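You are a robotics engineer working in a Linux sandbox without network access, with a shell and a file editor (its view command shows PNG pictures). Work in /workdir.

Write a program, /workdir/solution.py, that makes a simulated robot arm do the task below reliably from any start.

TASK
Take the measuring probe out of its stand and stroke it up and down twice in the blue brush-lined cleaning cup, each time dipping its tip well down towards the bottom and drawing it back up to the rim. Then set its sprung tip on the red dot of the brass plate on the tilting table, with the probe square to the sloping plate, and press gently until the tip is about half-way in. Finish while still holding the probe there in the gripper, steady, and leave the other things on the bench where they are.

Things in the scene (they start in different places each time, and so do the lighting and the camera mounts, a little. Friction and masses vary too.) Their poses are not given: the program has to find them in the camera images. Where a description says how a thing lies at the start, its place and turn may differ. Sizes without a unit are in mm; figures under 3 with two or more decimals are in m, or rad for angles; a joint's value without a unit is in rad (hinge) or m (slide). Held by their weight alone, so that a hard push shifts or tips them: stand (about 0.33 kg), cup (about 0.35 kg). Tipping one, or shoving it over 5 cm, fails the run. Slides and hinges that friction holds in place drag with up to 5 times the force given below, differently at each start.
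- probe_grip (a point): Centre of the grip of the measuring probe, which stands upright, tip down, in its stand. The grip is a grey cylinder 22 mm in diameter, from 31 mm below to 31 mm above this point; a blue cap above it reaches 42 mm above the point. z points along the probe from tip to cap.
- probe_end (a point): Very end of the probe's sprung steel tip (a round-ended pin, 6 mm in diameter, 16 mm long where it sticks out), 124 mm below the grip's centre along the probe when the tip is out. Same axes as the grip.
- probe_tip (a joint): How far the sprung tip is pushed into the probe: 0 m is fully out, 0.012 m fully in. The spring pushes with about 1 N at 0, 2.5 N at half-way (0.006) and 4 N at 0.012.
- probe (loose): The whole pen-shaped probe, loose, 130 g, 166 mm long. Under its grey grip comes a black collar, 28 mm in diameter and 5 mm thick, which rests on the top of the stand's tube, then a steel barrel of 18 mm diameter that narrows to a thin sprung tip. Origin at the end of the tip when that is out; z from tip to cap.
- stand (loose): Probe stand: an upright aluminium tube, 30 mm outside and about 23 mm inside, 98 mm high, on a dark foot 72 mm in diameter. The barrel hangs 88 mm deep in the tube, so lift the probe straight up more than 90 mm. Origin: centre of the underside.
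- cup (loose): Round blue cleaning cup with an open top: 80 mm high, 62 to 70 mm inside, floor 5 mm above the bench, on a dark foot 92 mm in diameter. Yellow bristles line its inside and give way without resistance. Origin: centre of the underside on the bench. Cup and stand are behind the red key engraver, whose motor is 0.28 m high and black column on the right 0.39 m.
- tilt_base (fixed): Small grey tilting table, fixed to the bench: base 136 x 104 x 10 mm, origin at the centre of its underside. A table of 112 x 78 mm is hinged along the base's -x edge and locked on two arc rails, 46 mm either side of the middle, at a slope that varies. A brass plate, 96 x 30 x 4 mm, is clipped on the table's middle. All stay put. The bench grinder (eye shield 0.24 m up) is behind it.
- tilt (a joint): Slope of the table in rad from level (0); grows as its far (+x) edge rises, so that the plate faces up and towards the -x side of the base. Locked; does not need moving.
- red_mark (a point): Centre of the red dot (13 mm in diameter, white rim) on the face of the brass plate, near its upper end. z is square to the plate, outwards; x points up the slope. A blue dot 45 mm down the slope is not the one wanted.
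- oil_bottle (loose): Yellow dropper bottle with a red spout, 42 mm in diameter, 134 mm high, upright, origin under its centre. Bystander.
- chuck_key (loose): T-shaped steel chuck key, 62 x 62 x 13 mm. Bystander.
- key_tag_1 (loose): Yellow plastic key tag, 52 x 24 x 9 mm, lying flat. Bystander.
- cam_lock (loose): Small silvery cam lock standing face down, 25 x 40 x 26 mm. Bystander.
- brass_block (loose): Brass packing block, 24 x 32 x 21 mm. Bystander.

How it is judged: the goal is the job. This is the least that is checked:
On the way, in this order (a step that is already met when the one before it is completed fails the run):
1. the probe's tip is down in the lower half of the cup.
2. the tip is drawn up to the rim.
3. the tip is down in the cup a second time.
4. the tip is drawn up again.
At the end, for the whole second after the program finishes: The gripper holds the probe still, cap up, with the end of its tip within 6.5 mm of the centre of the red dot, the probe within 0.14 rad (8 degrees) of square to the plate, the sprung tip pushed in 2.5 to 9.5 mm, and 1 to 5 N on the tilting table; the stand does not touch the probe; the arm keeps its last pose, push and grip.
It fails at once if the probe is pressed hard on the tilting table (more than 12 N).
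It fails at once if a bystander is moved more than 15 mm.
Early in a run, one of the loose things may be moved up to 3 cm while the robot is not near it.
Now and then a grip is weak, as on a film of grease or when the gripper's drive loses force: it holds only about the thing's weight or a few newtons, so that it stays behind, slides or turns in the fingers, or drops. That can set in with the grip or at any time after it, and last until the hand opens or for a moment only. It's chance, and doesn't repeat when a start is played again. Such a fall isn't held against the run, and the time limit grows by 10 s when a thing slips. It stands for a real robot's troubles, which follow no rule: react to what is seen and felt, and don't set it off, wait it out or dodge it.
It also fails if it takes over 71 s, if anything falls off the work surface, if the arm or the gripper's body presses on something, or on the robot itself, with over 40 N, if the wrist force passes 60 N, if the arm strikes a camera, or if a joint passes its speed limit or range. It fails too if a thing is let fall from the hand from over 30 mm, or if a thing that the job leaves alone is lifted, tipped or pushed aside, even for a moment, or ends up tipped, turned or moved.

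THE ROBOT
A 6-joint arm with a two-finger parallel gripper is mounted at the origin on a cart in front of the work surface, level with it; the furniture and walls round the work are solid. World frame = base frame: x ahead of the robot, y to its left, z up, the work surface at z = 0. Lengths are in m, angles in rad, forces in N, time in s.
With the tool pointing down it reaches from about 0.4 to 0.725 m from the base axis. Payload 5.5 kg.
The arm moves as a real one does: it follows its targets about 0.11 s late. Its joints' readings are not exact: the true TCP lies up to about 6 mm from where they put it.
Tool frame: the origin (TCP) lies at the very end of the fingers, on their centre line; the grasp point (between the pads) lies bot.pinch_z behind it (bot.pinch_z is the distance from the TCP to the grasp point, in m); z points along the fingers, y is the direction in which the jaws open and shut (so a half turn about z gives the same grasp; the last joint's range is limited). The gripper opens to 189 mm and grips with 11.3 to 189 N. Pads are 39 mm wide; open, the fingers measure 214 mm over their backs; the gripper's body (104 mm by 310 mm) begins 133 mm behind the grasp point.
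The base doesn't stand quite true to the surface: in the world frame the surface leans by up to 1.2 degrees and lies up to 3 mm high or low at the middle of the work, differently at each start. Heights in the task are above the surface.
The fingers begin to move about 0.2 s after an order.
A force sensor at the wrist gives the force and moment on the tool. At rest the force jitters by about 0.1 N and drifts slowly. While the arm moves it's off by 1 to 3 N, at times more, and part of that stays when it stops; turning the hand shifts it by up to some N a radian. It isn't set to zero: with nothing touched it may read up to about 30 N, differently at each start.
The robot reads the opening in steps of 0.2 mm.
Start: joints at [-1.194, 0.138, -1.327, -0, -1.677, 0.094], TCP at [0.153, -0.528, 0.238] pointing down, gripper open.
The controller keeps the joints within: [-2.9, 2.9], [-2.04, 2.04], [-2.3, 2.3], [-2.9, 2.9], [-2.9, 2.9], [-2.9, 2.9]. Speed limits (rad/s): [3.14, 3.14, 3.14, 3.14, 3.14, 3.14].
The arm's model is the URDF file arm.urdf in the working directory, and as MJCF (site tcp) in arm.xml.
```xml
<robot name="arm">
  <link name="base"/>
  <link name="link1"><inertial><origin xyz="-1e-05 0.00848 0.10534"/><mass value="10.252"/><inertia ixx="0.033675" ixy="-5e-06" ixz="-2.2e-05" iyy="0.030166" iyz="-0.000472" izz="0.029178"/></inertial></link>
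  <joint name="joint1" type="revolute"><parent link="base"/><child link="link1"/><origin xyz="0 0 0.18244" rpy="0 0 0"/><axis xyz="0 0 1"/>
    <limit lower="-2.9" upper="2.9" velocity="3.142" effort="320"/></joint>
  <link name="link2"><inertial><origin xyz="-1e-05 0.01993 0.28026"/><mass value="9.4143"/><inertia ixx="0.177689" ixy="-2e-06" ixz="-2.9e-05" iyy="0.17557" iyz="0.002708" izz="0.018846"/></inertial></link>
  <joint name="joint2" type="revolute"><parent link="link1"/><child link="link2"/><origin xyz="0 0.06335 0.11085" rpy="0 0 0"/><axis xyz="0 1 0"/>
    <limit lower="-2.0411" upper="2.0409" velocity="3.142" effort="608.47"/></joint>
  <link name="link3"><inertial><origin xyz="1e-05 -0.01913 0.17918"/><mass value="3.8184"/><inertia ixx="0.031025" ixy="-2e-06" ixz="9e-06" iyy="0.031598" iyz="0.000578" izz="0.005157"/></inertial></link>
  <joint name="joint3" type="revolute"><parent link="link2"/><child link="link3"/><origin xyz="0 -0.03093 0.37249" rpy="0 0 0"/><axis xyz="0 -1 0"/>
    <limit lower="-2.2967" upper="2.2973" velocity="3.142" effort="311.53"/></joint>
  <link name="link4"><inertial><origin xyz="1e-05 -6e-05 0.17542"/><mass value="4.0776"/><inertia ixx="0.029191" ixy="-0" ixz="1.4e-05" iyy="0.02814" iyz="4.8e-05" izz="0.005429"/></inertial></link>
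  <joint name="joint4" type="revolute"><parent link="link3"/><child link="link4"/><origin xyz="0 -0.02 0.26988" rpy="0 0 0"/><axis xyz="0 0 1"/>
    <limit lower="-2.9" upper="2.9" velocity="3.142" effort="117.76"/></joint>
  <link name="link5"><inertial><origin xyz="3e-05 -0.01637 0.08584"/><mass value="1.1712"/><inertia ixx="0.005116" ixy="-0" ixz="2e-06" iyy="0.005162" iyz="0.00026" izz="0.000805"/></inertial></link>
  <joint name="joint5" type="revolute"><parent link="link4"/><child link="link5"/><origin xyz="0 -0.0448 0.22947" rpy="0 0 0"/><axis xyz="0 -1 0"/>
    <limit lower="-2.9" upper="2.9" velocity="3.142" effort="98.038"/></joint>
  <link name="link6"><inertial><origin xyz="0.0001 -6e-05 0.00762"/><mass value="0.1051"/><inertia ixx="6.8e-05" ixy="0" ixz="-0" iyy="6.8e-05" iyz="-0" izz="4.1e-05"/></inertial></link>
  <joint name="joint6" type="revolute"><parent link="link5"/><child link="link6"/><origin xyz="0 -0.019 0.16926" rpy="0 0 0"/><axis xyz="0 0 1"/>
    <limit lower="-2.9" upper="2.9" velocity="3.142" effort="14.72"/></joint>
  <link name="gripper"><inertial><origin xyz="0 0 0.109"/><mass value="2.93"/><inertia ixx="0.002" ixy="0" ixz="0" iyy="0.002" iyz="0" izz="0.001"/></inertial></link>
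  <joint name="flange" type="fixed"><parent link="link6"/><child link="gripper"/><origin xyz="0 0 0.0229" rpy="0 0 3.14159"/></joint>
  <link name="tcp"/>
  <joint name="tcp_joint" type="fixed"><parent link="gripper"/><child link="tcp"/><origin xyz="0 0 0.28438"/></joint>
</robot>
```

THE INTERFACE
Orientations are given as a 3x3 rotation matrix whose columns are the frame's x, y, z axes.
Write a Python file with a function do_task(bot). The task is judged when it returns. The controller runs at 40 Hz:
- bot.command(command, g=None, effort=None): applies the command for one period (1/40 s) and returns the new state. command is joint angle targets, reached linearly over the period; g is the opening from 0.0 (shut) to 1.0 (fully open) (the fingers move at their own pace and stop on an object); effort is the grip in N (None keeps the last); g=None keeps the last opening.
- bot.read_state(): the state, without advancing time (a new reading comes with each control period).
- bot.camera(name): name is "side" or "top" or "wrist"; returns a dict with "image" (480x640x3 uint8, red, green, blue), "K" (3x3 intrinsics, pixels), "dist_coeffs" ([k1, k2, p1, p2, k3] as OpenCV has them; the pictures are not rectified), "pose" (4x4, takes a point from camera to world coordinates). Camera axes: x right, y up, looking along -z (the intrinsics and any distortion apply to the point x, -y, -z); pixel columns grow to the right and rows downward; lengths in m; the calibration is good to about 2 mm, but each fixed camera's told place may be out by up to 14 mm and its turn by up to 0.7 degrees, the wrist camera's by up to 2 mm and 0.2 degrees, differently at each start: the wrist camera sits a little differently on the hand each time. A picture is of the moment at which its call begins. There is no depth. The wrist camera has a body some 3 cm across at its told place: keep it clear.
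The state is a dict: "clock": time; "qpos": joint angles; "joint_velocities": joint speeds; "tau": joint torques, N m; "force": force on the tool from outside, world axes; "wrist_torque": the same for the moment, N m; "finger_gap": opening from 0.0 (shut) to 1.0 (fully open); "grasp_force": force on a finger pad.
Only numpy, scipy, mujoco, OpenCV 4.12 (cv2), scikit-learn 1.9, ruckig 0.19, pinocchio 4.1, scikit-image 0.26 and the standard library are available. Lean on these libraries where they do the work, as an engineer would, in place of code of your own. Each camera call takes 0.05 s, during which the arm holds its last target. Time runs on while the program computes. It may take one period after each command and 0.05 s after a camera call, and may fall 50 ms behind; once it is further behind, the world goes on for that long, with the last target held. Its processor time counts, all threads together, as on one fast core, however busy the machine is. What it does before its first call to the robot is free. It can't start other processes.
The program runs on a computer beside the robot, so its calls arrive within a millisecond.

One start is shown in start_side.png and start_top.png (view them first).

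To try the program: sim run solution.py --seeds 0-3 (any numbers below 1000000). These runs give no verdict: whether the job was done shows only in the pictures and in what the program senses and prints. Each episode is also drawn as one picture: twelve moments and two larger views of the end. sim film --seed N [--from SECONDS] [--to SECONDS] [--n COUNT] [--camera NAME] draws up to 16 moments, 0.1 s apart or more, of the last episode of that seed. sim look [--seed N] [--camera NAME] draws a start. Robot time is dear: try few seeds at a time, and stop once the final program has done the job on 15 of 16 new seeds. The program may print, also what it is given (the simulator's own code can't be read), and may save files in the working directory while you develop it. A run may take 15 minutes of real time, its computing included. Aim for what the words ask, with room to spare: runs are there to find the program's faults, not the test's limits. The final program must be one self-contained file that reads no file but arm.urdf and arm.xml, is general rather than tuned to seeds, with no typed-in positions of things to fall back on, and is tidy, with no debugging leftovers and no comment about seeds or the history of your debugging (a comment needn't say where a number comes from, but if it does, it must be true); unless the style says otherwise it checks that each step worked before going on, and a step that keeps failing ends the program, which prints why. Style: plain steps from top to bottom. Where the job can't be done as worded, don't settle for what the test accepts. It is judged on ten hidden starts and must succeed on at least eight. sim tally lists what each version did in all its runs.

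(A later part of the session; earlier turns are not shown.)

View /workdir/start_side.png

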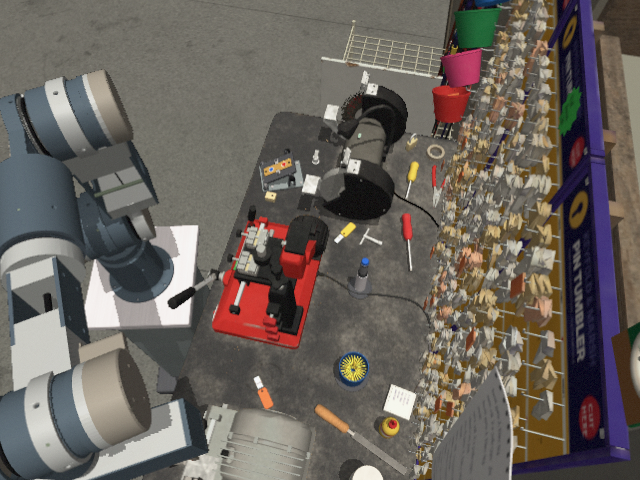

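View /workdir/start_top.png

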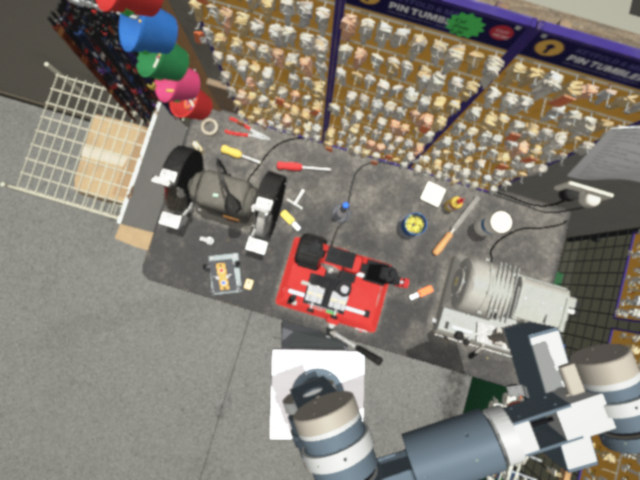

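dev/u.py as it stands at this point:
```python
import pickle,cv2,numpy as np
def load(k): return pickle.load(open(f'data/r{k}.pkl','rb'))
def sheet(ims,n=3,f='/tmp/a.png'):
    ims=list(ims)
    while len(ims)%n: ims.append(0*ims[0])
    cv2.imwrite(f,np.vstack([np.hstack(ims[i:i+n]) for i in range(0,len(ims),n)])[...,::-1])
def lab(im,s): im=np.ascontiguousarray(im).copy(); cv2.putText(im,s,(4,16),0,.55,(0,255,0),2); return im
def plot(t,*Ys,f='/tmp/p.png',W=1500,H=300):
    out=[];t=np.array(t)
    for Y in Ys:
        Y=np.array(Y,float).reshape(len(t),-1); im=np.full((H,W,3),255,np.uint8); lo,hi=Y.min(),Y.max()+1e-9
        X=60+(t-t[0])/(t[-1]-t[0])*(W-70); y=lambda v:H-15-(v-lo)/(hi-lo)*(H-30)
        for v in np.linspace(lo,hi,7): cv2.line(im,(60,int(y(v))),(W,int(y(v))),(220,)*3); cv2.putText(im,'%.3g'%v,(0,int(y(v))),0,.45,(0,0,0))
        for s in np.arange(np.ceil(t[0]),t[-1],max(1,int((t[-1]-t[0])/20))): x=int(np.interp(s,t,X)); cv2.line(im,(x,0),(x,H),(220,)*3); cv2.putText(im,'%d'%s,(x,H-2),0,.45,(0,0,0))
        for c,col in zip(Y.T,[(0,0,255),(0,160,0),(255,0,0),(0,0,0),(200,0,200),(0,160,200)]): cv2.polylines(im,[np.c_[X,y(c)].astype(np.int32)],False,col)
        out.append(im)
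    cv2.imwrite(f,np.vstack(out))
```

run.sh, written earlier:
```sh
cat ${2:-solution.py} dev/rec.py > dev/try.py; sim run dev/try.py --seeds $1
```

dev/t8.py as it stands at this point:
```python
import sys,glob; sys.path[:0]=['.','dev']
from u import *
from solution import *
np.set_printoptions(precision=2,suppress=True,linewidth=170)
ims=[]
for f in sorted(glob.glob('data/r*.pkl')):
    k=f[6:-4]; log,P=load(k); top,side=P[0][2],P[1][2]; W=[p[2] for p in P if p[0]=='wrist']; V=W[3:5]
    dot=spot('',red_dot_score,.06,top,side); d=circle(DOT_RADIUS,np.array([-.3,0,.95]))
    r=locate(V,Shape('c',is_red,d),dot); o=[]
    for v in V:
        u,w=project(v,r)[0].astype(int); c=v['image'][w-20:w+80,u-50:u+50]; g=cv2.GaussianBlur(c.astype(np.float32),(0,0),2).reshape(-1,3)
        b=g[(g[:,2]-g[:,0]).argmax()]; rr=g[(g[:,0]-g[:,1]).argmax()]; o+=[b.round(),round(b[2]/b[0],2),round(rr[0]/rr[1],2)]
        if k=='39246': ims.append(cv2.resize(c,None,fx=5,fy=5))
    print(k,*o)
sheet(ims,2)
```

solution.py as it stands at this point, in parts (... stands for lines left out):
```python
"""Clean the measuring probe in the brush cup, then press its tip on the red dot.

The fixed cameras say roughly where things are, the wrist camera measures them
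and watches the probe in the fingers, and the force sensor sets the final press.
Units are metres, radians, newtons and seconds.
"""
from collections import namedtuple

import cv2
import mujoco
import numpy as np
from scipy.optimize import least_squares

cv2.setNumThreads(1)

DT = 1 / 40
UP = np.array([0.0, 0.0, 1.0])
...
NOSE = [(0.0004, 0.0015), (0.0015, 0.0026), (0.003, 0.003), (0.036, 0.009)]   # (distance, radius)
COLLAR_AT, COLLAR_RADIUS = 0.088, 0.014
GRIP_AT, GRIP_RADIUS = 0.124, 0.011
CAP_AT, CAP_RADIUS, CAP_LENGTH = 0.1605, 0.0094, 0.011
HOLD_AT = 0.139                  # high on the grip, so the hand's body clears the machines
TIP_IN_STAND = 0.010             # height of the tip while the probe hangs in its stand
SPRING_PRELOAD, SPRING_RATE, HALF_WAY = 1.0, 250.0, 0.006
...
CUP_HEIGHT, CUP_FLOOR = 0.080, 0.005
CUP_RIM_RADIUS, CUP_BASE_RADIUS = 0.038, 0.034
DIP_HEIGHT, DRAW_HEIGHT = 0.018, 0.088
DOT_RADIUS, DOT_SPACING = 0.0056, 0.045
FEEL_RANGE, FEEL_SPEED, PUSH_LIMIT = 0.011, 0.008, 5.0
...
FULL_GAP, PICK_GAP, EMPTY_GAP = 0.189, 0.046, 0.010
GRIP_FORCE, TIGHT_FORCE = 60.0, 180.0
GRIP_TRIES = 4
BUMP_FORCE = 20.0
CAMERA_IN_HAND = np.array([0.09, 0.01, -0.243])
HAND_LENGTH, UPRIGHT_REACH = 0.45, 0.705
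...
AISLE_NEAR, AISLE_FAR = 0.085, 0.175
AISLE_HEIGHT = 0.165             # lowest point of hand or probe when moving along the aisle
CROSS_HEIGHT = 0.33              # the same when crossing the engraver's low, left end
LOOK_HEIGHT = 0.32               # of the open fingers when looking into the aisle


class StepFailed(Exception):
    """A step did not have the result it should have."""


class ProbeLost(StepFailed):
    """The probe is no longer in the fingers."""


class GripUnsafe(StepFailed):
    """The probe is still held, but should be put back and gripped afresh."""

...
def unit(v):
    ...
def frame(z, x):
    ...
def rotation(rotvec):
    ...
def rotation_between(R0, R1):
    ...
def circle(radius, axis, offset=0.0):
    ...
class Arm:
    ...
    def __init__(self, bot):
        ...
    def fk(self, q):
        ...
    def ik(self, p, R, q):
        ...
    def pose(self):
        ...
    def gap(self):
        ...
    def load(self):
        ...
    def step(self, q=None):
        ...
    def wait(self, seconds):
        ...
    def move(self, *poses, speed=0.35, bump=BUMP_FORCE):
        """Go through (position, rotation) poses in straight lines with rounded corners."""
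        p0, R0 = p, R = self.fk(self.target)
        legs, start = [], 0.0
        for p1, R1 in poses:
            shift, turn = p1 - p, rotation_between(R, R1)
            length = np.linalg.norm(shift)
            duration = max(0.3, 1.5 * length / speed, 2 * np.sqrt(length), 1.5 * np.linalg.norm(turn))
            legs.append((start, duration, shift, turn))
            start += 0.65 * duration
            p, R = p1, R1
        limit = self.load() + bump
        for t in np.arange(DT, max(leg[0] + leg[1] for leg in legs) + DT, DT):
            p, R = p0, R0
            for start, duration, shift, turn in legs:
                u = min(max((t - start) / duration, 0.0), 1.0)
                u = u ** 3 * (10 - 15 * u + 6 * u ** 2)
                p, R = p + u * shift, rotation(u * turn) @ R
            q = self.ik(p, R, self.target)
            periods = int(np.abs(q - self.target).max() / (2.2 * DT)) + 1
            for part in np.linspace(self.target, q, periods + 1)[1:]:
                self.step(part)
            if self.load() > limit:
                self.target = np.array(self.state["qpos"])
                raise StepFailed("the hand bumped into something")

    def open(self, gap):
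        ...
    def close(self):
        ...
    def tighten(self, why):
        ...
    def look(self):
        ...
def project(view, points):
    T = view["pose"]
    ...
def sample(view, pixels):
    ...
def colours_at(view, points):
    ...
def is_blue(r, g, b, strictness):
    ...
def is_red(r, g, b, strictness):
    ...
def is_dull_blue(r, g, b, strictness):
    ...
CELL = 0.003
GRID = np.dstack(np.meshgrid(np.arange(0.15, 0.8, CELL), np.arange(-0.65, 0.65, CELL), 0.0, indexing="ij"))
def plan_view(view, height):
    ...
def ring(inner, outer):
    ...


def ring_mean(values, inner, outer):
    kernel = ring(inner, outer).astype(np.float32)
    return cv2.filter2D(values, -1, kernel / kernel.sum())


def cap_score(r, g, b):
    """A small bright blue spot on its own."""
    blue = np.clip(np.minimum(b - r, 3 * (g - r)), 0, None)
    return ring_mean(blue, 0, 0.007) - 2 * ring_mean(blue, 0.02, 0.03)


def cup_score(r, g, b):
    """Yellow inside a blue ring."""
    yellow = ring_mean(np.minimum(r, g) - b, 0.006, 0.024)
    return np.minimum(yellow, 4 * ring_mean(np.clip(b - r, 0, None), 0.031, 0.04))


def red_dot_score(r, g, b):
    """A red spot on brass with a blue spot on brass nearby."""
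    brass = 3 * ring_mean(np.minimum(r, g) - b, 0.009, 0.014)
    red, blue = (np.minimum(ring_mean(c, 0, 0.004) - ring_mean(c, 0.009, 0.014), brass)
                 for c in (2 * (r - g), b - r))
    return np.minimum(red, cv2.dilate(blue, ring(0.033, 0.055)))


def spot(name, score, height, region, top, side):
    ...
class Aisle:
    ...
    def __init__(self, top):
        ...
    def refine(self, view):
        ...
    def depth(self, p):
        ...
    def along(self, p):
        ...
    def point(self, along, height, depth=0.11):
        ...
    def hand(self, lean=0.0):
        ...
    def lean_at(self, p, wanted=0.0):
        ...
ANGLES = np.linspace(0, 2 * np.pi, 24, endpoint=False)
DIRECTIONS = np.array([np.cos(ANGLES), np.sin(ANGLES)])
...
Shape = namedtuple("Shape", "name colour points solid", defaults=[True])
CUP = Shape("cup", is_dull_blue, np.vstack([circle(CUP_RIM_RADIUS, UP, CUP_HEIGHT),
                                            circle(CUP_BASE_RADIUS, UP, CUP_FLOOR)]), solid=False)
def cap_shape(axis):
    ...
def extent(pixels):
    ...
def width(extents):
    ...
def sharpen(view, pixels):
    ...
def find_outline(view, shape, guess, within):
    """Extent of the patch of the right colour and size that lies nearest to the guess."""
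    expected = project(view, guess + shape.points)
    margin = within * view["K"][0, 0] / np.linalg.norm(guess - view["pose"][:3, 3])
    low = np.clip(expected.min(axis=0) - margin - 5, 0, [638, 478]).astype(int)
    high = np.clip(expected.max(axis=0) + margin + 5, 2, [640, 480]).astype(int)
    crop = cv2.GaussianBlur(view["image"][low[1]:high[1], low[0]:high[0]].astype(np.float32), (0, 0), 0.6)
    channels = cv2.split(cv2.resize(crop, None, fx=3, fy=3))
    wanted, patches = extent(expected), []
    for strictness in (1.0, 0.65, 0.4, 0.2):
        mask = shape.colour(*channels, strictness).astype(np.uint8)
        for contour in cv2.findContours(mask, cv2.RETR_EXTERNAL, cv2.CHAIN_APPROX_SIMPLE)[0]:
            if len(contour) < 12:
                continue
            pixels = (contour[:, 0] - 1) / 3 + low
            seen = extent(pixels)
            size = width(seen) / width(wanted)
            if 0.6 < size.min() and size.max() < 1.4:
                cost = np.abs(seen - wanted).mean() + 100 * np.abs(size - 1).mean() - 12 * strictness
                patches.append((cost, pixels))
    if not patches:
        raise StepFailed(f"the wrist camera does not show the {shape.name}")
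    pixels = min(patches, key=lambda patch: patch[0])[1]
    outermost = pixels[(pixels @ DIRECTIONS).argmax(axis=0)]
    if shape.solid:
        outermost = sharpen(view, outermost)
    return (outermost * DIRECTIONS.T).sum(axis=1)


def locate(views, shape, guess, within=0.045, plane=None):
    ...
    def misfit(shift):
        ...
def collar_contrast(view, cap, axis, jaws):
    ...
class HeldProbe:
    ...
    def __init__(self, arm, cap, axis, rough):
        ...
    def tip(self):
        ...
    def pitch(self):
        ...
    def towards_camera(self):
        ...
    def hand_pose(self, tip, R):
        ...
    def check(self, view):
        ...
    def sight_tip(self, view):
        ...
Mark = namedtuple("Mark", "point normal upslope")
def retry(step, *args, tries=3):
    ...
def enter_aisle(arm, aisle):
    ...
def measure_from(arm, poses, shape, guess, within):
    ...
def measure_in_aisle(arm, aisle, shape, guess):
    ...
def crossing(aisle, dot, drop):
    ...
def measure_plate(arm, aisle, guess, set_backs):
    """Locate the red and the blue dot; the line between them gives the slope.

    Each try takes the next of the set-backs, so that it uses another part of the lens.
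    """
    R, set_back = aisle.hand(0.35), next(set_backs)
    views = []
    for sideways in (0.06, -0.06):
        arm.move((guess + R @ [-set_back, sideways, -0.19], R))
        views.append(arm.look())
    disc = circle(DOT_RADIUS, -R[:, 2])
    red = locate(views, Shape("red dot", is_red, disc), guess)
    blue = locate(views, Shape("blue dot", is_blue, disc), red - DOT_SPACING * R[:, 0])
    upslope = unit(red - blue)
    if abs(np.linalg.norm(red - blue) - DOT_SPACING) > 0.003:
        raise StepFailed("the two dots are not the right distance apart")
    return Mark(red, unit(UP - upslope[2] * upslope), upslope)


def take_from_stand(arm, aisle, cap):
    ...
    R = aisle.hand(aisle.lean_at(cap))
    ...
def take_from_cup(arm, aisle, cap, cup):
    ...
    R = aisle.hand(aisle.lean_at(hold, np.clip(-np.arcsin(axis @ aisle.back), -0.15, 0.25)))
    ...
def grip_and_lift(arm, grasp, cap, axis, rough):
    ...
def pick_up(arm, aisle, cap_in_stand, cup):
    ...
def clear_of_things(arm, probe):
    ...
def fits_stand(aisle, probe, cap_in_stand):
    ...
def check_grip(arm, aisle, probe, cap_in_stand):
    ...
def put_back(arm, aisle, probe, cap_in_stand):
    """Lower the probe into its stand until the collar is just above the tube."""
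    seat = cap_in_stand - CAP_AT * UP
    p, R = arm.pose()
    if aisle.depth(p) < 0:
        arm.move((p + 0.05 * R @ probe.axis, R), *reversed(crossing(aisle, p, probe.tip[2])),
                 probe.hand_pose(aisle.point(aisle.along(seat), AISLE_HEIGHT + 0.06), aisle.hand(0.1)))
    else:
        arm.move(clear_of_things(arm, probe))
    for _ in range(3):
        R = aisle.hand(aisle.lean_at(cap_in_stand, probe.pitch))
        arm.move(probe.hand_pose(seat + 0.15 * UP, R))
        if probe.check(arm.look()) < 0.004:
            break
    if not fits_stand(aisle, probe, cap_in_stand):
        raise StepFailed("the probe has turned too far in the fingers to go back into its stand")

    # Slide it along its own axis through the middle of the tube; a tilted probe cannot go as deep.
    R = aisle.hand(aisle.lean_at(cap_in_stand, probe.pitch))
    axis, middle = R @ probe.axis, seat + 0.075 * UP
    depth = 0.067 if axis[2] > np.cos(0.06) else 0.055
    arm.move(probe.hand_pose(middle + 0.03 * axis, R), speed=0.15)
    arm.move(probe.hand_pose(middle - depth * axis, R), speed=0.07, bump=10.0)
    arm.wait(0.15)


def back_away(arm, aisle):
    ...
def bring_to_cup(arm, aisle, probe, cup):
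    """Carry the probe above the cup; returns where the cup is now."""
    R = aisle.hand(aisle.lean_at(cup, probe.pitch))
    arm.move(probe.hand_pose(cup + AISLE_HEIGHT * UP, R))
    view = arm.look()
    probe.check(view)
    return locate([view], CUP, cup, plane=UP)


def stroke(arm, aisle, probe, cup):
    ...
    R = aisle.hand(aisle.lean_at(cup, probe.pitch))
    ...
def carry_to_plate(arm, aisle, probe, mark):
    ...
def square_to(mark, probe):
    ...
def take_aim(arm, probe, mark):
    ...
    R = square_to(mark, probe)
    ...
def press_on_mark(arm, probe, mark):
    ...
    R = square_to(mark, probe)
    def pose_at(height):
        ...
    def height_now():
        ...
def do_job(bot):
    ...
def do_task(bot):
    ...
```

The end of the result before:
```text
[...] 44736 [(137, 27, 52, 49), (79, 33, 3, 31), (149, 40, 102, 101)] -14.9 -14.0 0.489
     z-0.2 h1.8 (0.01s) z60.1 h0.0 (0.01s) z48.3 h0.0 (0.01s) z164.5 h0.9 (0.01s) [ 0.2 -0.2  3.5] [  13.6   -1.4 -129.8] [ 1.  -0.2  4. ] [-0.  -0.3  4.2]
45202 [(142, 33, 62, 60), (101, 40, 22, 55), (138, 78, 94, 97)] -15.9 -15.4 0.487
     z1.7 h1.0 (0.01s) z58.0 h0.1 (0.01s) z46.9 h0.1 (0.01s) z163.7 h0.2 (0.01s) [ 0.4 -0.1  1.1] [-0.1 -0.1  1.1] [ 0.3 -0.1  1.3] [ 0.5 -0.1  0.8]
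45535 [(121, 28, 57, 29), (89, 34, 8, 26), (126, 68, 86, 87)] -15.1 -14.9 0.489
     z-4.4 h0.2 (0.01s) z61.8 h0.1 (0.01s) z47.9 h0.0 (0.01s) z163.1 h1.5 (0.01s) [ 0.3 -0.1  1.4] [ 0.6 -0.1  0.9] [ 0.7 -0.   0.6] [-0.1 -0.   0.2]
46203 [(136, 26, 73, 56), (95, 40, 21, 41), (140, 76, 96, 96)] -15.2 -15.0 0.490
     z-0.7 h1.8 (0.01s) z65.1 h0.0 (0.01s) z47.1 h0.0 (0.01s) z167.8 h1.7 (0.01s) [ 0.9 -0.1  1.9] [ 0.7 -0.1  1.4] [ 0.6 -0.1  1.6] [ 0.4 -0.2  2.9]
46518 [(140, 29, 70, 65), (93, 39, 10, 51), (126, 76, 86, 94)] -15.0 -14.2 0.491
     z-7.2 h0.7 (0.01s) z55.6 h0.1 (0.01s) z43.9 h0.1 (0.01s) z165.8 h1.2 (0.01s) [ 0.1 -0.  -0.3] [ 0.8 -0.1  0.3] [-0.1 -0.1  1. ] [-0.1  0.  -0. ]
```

```bash
cd /workdir; python - <<'E'
s=open('solution.py').read()
def cut(a,b,new):
    global s
    i=s.index(a); j=s.index(b,i); s=s[:i]+new+s[j:]
cut('def cap_score','def red_dot_score','''def above_surroundings(values):
    """Remove the local background, and with it any colour cast of the light or the lens."""
    return values + 128 - cv2.medianBlur((values + 128).clip(0, 255).astype(np.uint8), 37)


def cap_score(r, g, b):
    """A small bright blue spot on its own."""
    blue = above_surroundings(b - g).clip(0)
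    return 2 * ring_mean(blue, 0, 0.007) - 4 * ring_mean(blue, 0.02, 0.03)


def cup_score(r, g, b):
    """Yellow inside a blue ring."""
    yellow = above_surroundings(g - b)
    return 1.3 * np.minimum(ring_mean(yellow, 0.012, 0.026), -6 * ring_mean(yellow, 0.033, 0.041))


''')
open('solution.py','w').write(s)
E
cat > dev/t10.py <<'E'
import sys,glob,time; sys.path[:0]=['.','dev']
from u import *
from solution import *
def haze(v,P,a,s=45):
    u=project(v,P)[0]+[10,-8]; Y,X=np.mgrid[:480,:640]; w=(a*np.exp(-((X-u[0])**2+(Y-u[1])**2)/2/s**2))[...,None]
    return dict(v,image=(v['image']*(1-w)+w*[215,185,175]).astype(np.uint8))
for f in sorted(glob.glob('data/r*.pkl')):
    k=f[6:-4]; log,P=load(k); top,side=P[0][2],P[1][2]
    A=Aisle(top); behind=(A.depth(GRID)>0)&(A.depth(GRID)<.28); beside=(A.depth(GRID)<0)&(A.along(GRID)>A.half_length)
    o=[]
    for sc,h,rg in ((cap_score,.17,behind),(cup_score,.08,behind),(red_dot_score,.06,beside)):
        g=spot('',sc,h,rg,top,side); D=np.linalg.norm(GRID[...,:2]-g[:2],axis=2)
        def m(t,s):
            b=np.sqrt(sc(*plan_view(t,h)).clip(0)*cv2.dilate(sc(*plan_view(s,h)),ring(0,.045)).clip(0))*rg
            j=np.unravel_index((b*(D>.04)).argmax(),b.shape)
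            return int(b[D<.02].max()),int(b[j]),'@%.2f,%.2f'%(A.depth(GRID[j]),A.along(GRID[j]))
        o.append('%d/%d%s h%d,%d |'%(*m(top,side),m(haze(top,g,.55),side)[0],m(top,haze(side,g,.55))[0]))
    print(k,*o)
E
python dev/t10.py
```

```text
39246 125/37@0.08,0.15 h86,84 | 112/3@0.17,0.43 h77,78 | 121/85@-0.17,0.39 h84,83 |
40754 190/43@0.16,-0.15 h130,128 | 122/10@0.24,-0.10 h84,84 | 123/39@-0.23,0.42 h84,83 |
41991 160/37@0.06,0.05 h109,108 | 110/2@0.20,0.43 h75,76 | 134/37@-0.23,0.39 h92,95 |
42270 185/48@0.08,-0.05 h127,127 | 120/4@0.10,0.50 h83,84 | 149/65@-0.17,0.42 h102,105 |
42725 200/46@0.10,-0.01 h137,138 | 133/3@0.11,-0.11 h92,94 | 152/77@-0.21,0.36 h104,110 |
42950 174/50@0.19,-0.10 h119,119 | 124/4@0.12,0.22 h86,86 | 124/76@-0.21,0.42 h85,85 |
43103 177/41@0.16,-0.13 h122,122 | 119/3@0.09,0.40 h82,84 | 150/79@-0.20,0.32 h104,107 |
44451 165/39@0.16,-0.05 h114,117 | 117/14@0.10,-0.08 h81,84 | 139/79@-0.21,0.38 h96,98 |
44736 183/41@0.14,-0.15 h126,123 | 107/2@0.11,-0.11 h73,74 | 149/40@-0.19,0.40 h102,101 |
45202 189/45@0.12,-0.00 h130,132 | 128/10@0.21,-0.29 h88,91 | 138/78@-0.23,0.32 h94,97 |
45535 156/43@0.11,0.00 h107,107 | 110/3@0.00,0.40 h75,76 | 126/68@-0.22,0.30 h86,87 |
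46203 162/38@0.12,-0.09 h111,111 | 119/11@0.15,-0.13 h82,83 | 140/76@-0.21,0.39 h96,96 |
46518 174/45@0.14,-0.03 h119,121 | 128/19@0.21,-0.03 h88,92 | 126/76@-0.20,0.34 h86,94 |
```

```bash
cd /workdir; sed -i 's/red = locate(views, Shape("red dot", is_red, disc), guess)/red = locate(views, Shape("red dot", is_red, disc), guess, within=0.07)/' solution.py
cat > dev/trace.py <<'E'

_check=HeldProbe.check
def _c(self,view):
    r=_check(self,view); print(f"  t={self.arm.state['clock']:.1f} tip={np.round(self.tip*1e3,1)} pitch={np.degrees(self.pitch):.1f} shift={r*1e3:.1f}"); return r
HeldProbe.check=_c
E
cat > dev/inj2.py <<'E'

_take=take_from_stand; _carry=carry_to_plate; _stroke=stroke; _n={'take':0,'mode':None}
def take_from_stand(arm,aisle,cap):
    _n['take']+=1; print('  stand',cap,aisle.depth(cap))
    if _n['take']>1: return _take(arm,aisle,cap)
    d=aisle.depth(cap)
    if d<.15: _n['mode']='stroke'; return _take(arm,aisle,cap)
    _n['mode']='plate'; aisle.lean_at=lambda p,w=0:.38 if d>.165 else .27
    try: return _take(arm,aisle,cap)
    finally: del aisle.lean_at
def stroke(arm,*a):
    _stroke(arm,*a)
    if _n['mode']=='stroke': _n['mode']=None; arm.tighten('injected')
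def carry_to_plate(arm,*a):
    _carry(arm,*a)
    if _n['mode']=='plate': _n['mode']=None; arm.tighten('injected')
E
cat solution.py dev/trace.py dev/inj2.py > dev/s_inj.py; sh dev/run.sh 106 dev/s_inj.py; sh dev/run.sh 7-8 dev/s_inj.py
```

```text
seed 106: ran (60.63 s)
  peaks (forces smoothed over 0.04 s; joint_speed as a share of its limit): {'wrist_N': 6.74, 'joint_speed': 0.51}
  printed:
      stand [ 0.5449 -0.1727  0.1639] 0.08036582486856435
      t=17.3 tip=[  1.5   1.4 127.4] pitch=-0.7 shift=1.4
      t=18.6 tip=[  1.9   1.3 127.4] pitch=-0.9 shift=0.4
      t=21.6 tip=[  1.9   1.3 127.4] pitch=-0.9 shift=0.0
    injected: squeezing harder
    this grip has slipped; taking the probe again
      t=23.4 tip=[  1.6   1.2 127.4] pitch=-0.7 shift=0.3
      stand [ 0.5442 -0.1759  0.1638] 0.08056089227376505
    the grip feels weak: squeezing harder
      t=34.5 tip=[  2.8   1.  127.7] pitch=-1.0 shift=1.4
    this grip has slipped; taking the probe again
      t=35.5 tip=[  2.8   1.  127.7] pitch=-1.0 shift=0.0
      stand [ 0.5436 -0.1763  0.1634] 0.08006167682573559
      t=46.7 tip=[  2.3   1.2 127.6] pitch=-1.0 shift=1.8
      t=48.0 tip=[  2.7   1.2 127.5] pitch=-1.2 shift=0.4
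      t=50.9 tip=[  2.7   1.2 127.5] pitch=-1.2 shift=0.0
      t=54.9 tip=[  2.2   1.1 127.5] pitch=-1.0 shift=0.5
      t=55.8 tip=[  2.2  -1.8 127.5] pitch=-1.0 shift=0.0
      t=59.2 tip=[  2.7  -1.8 127.5] pitch=-1.2 shift=0.4
    the tip is 6.0 mm in, pushing with 2.4 N
    Done: the probe is cleaned and held on the red dot.
    end clock 59.225
    grip 15.15:18/20.7 15.18:60/20.1 21.62:180/19.3 26.18:60/20.1 26.38:0/22.4 32.38:25/20.7 32.40:60/20.1 33.17:38/20.3 33.20:28/20.4 33.25:25/20.4 38.50:0/22.7 44.50:27/20.7 44.52:60/20.1
    rec 39246
seed 106 drawn, picture: /workdir/pics/film_31_106.png
1 run
seed 7: ran (27.25 s)
  peaks (forces smoothed over 0.04 s; joint_speed as a share of its limit): {'wrist_N': 29.69, 'joint_speed': 0.47}
  printed:
      stand [ 0.5907 -0.284   0.1609] 0.15398664180245927
      t=17.5 tip=[-36.5   1.  122.7] pitch=15.3 shift=1.4
    the probe has moved in the fingers: squeezing harder
      t=18.7 tip=[-36.8   1.4 109.2] pitch=17.2 shift=13.6
      t=21.7 tip=[-35.9   1.3 109.4] pitch=16.9 shift=0.9
    this grip has slipped; taking the probe again
      t=23.5 tip=[-37.6   1.3 108.9] pitch=17.6 shift=1.8
    Stopped: the hand bumped into something.
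    end clock 25.85
    grip 15.30:24/20.7 15.32:60/20.1 18.77:180/19.3
    rec 42725
seed 8: ran (21.37 s)
  peaks (forces smoothed over 0.04 s; joint_speed as a share of its limit): {'wrist_N': 6.31, 'joint_speed': 0.42}
  printed:
      stand [ 0.6739 -0.0376  0.1661] 0.17032539583751735
      t=17.4 tip=[-51.5   1.1 117.7] pitch=21.8 shift=0.6
      t=18.6 tip=[-54.7   1.  116.4] pitch=23.0 shift=3.5
    bring_to_cup: the wrist camera does not show the cup; trying again
    bring_to_cup: the wrist camera does not show the probe's cap; trying again
    Stopped: the wrist camera does not show the probe's cap.
    end clock 19.975
    grip 15.20:13/20.7 15.22:60/20.1
    rec 43103
seed 7 drawn, picture: /workdir/pics/film_33_7.png
seed 8 drawn, picture: /workdir/pics/film_33_8.png
2 run
```

```bash
cd /workdir; python -c "
import sys; sys.path.insert(0,'dev')
from u import *
ims=[]
for k in (42725,43103):
    log,P=load(k); W=[p for p in P if p[0]=='wrist' and p[1]['grasp_force']>5]
    ims+=[lab(cv2.resize(w[2]['image'][200:380,235:355],None,fx=3,fy=3,interpolation=cv2.INTER_CUBIC),'%.1f'%w[1]['clock']) for w in W[:5]]
sheet(ims,5)
"
```

View /tmp/a.png

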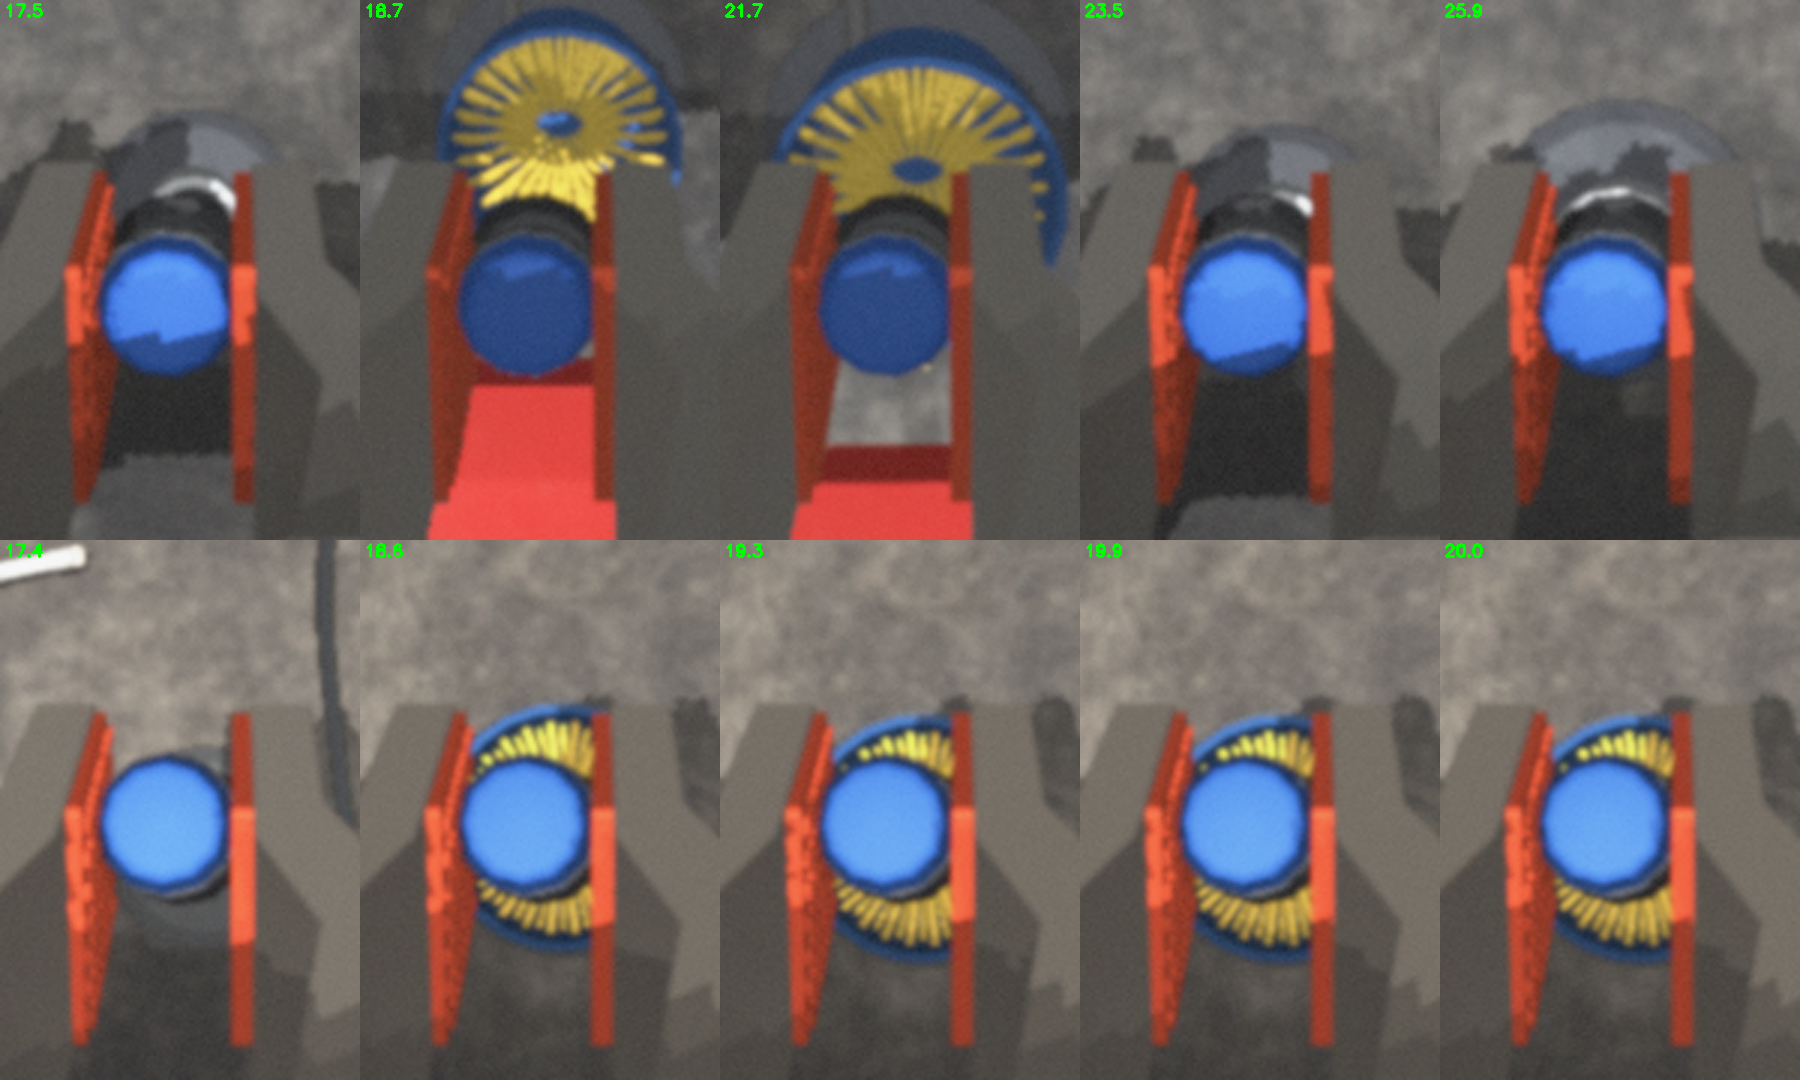

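```bash
cd /workdir; python - <<'E'
s=open('solution.py').read()
def rep(a,b):
    global s
    assert s.count(a)==1,(s.count(a),a)
    s=s.replace(a,b)
rep('''        mask = shape.colour(*channels, strictness).astype(np.uint8)
''','''        mask = shape.colour(*channels, strictness).astype(np.uint8)
        if shape.solid:                # cut off thin things of the same colour, such as the cup's rim
            mask = cv2.morphologyEx(mask, cv2.MORPH_OPEN, np.ones((int(width(wanted).min() / 3) * 2 + 1,) * 2))
''')
rep('''    arm.move(probe.hand_pose(cup + AISLE_HEIGHT * UP, R))
    view''','''    rim_in_hand = [max(probe.tip[0], 0.0), 0.0, probe.tip[2] + AISLE_HEIGHT - CUP_HEIGHT]   # clear of the fingers
    arm.move((cup + CUP_HEIGHT * UP - R @ rim_in_hand, R))
    view''')
rep('''    arm.move(probe.hand_pose(middle + 0.03 * axis, R), speed=0.15)
    arm.move(probe.hand_pose(middle - depth * axis, R), speed=0.07, bump=10.0)
''','''    arm.move(probe.hand_pose(middle + 0.03 * axis, R), speed=0.15)
    arm.move(probe.hand_pose(middle - 0.05 * axis, R), speed=0.08, bump=10.0)
    with suppress(Bumped):             # the collar has met the tube early
        arm.move(probe.hand_pose(middle - depth * axis, R), speed=0.025, bump=5.0)
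''')
rep("from collections import namedtuple\n","from collections import namedtuple\nfrom contextlib import suppress\n")
rep('raise StepFailed("the hand bumped into something")','raise Bumped("the hand bumped into something")')
rep('class ProbeLost','''class Bumped(StepFailed):
    """A move was stopped by an unexpected force."""


class ProbeLost''')
rep("depth = 0.067 if axis[2] > np.cos(0.06) else 0.055","depth = 0.069 if axis[2] > np.cos(0.06) else 0.056")
open('solution.py','w').write(s)
E
cat > dev/t11.py <<'E'
import sys,glob; sys.path[:0]=['.','dev']
from u import *
import solution as S
from solution import *
np.set_printoptions(precision=1,suppress=True,linewidth=190)
class B:
    def read_state(s): return log[0]
# widths of the outline against the view angle, for caps whose distance is known
D=[]
for f in sorted(glob.glob('data/r*.pkl')):
    k=f[6:-4]; log,P=load(k); a=Arm(B()); WP=[p for p in P if p[0]=='wrist']
    H=[w for w in WP if w[1]['grasp_force']>5][:3]
    if k=='41991': H=H[:1]
    for n,s,c in H:
        p,R=a.fk(s['qpos']); lean=H[0]; ax=R@a.fk(lean[1]['qpos'])[1].T@UP
        g=p-.0115*R[:,2]+.0215*ax
        try: o=find_outline(c,cap_shape(ax),g,.02)
        except StepFailed as e: print(k,e); continue
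        D.append((k,c,g,ax,o))
    top,side=P[0][2],P[1][2]; A=Aisle(top); g=spot('',cap_score,.17,(A.depth(GRID)>0)&(A.depth(GRID)<.28),top,side)
    V=[w[2] for w in WP[5:7]]; g=locate(V,cap_shape(UP),g,.06)
    D+=[('s'+k,c,g,UP,find_outline(c,cap_shape(UP),g,.02)) for c in V]
def pts(x,ax): return np.vstack([circle(x[0],ax,-.0055),circle(x[1],ax,.0055)])
def res(x): return [width(extent(project(c,g+pts(x,ax)))-o)[:12] for k,c,g,ax,o in D]
r=least_squares(lambda x:np.concatenate(res(x)),[.01,.009],x_scale=.001,loss='soft_l1'); print(r.x*1e3)
for (k,c,g,ax,o),e0,e1 in zip(D,res([.0094,.0094]),res(r.x)):
    print(k,'%.0f'%np.degrees(np.arccos(unit(c['pose'][:3,3]-g)@ax)),'%.1f %.1f'%tuple(100*e.mean()/width(o).mean() for e in(e0,e1)),end=' | ')
E
python dev/t11.py
```

```text
[10.2  8.3]
39246 25 0.7 0.1 | 39246 25 0.2 -0.5 | 39246 25 0.2 -0.4 | s39246 21 -1.3 -1.6 | s39246 17 0.0 0.0 | 40754 23 -0.1 -0.8 | 40754 23 0.0 -0.6 | 40754 23 -0.1 -0.8 | s40754 15 -4.0 -3.9 | s40754 23 -2.9 -3.3 | 41991 23 -0.6 -1.2 | s41991 16 -0.6 -0.6 | s41991 10 -1.1 -0.1 | 42270 18 0.4 -0.1 | 42270 18 0.4 -0.1 | 42270 18 0.3 -0.2 | s42270 15 -1.7 -1.7 | s42270 2 -5.0 0.5 | 42725 7 -3.3 -2.2 | 42725 7 -4.5 -3.3 | 42725 7 -4.3 -3.1 | s42725 16 -2.6 -2.6 | s42725 7 1.4 4.0 | 42950 23 2.9 2.2 | 42950 23 3.4 2.8 | 42950 23 2.8 2.1 | s42950 9 -1.0 0.3 | s42950 19 3.5 3.2 | 43103 3 -0.9 2.6 | 43103 3 -2.6 0.9 | 43103 3 -3.2 0.3 | s43103 5 1.1 4.8 | s43103 20 3.3 3.0 | 44451 25 2.3 1.6 | 44451 25 2.2 1.6 | 44451 25 2.3 1.6 | s44451 17 7.6 7.6 | s44451 23 0.5 0.2 | 44736 19 0.8 0.2 | 44736 19 1.1 0.5 | 44736 19 1.2 0.6 | s44736 15 1.6 1.8 | s44736 3 -0.8 4.3 | 45202 23 0.1 -0.6 | 45202 23 -0.2 -0.9 | 45202 23 0.7 0.1 | s45202 15 -2.1 -2.1 | s45202 4 -10.8 -6.8 | 45535 23 0.7 0.1 | 45535 23 1.3 0.6 | 45535 23 0.3 -0.3 | s45535 21 0.9 0.6 | s45535 14 -0.5 -0.3 | 46203 27 1.5 0.8 | 46203 27 0.7 0.1 | 46203 27 1.1 0.5 | s46203 18 1.3 1.2 | s46203 25 1.0 0.6 | 46518 29 1.2 0.5 | 46518 29 1.1 0.5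 | 46518 29 1.1 0.5 | s46518 19 -0.6 -0.8 | s46518 25 0.1 -0.4 |
```

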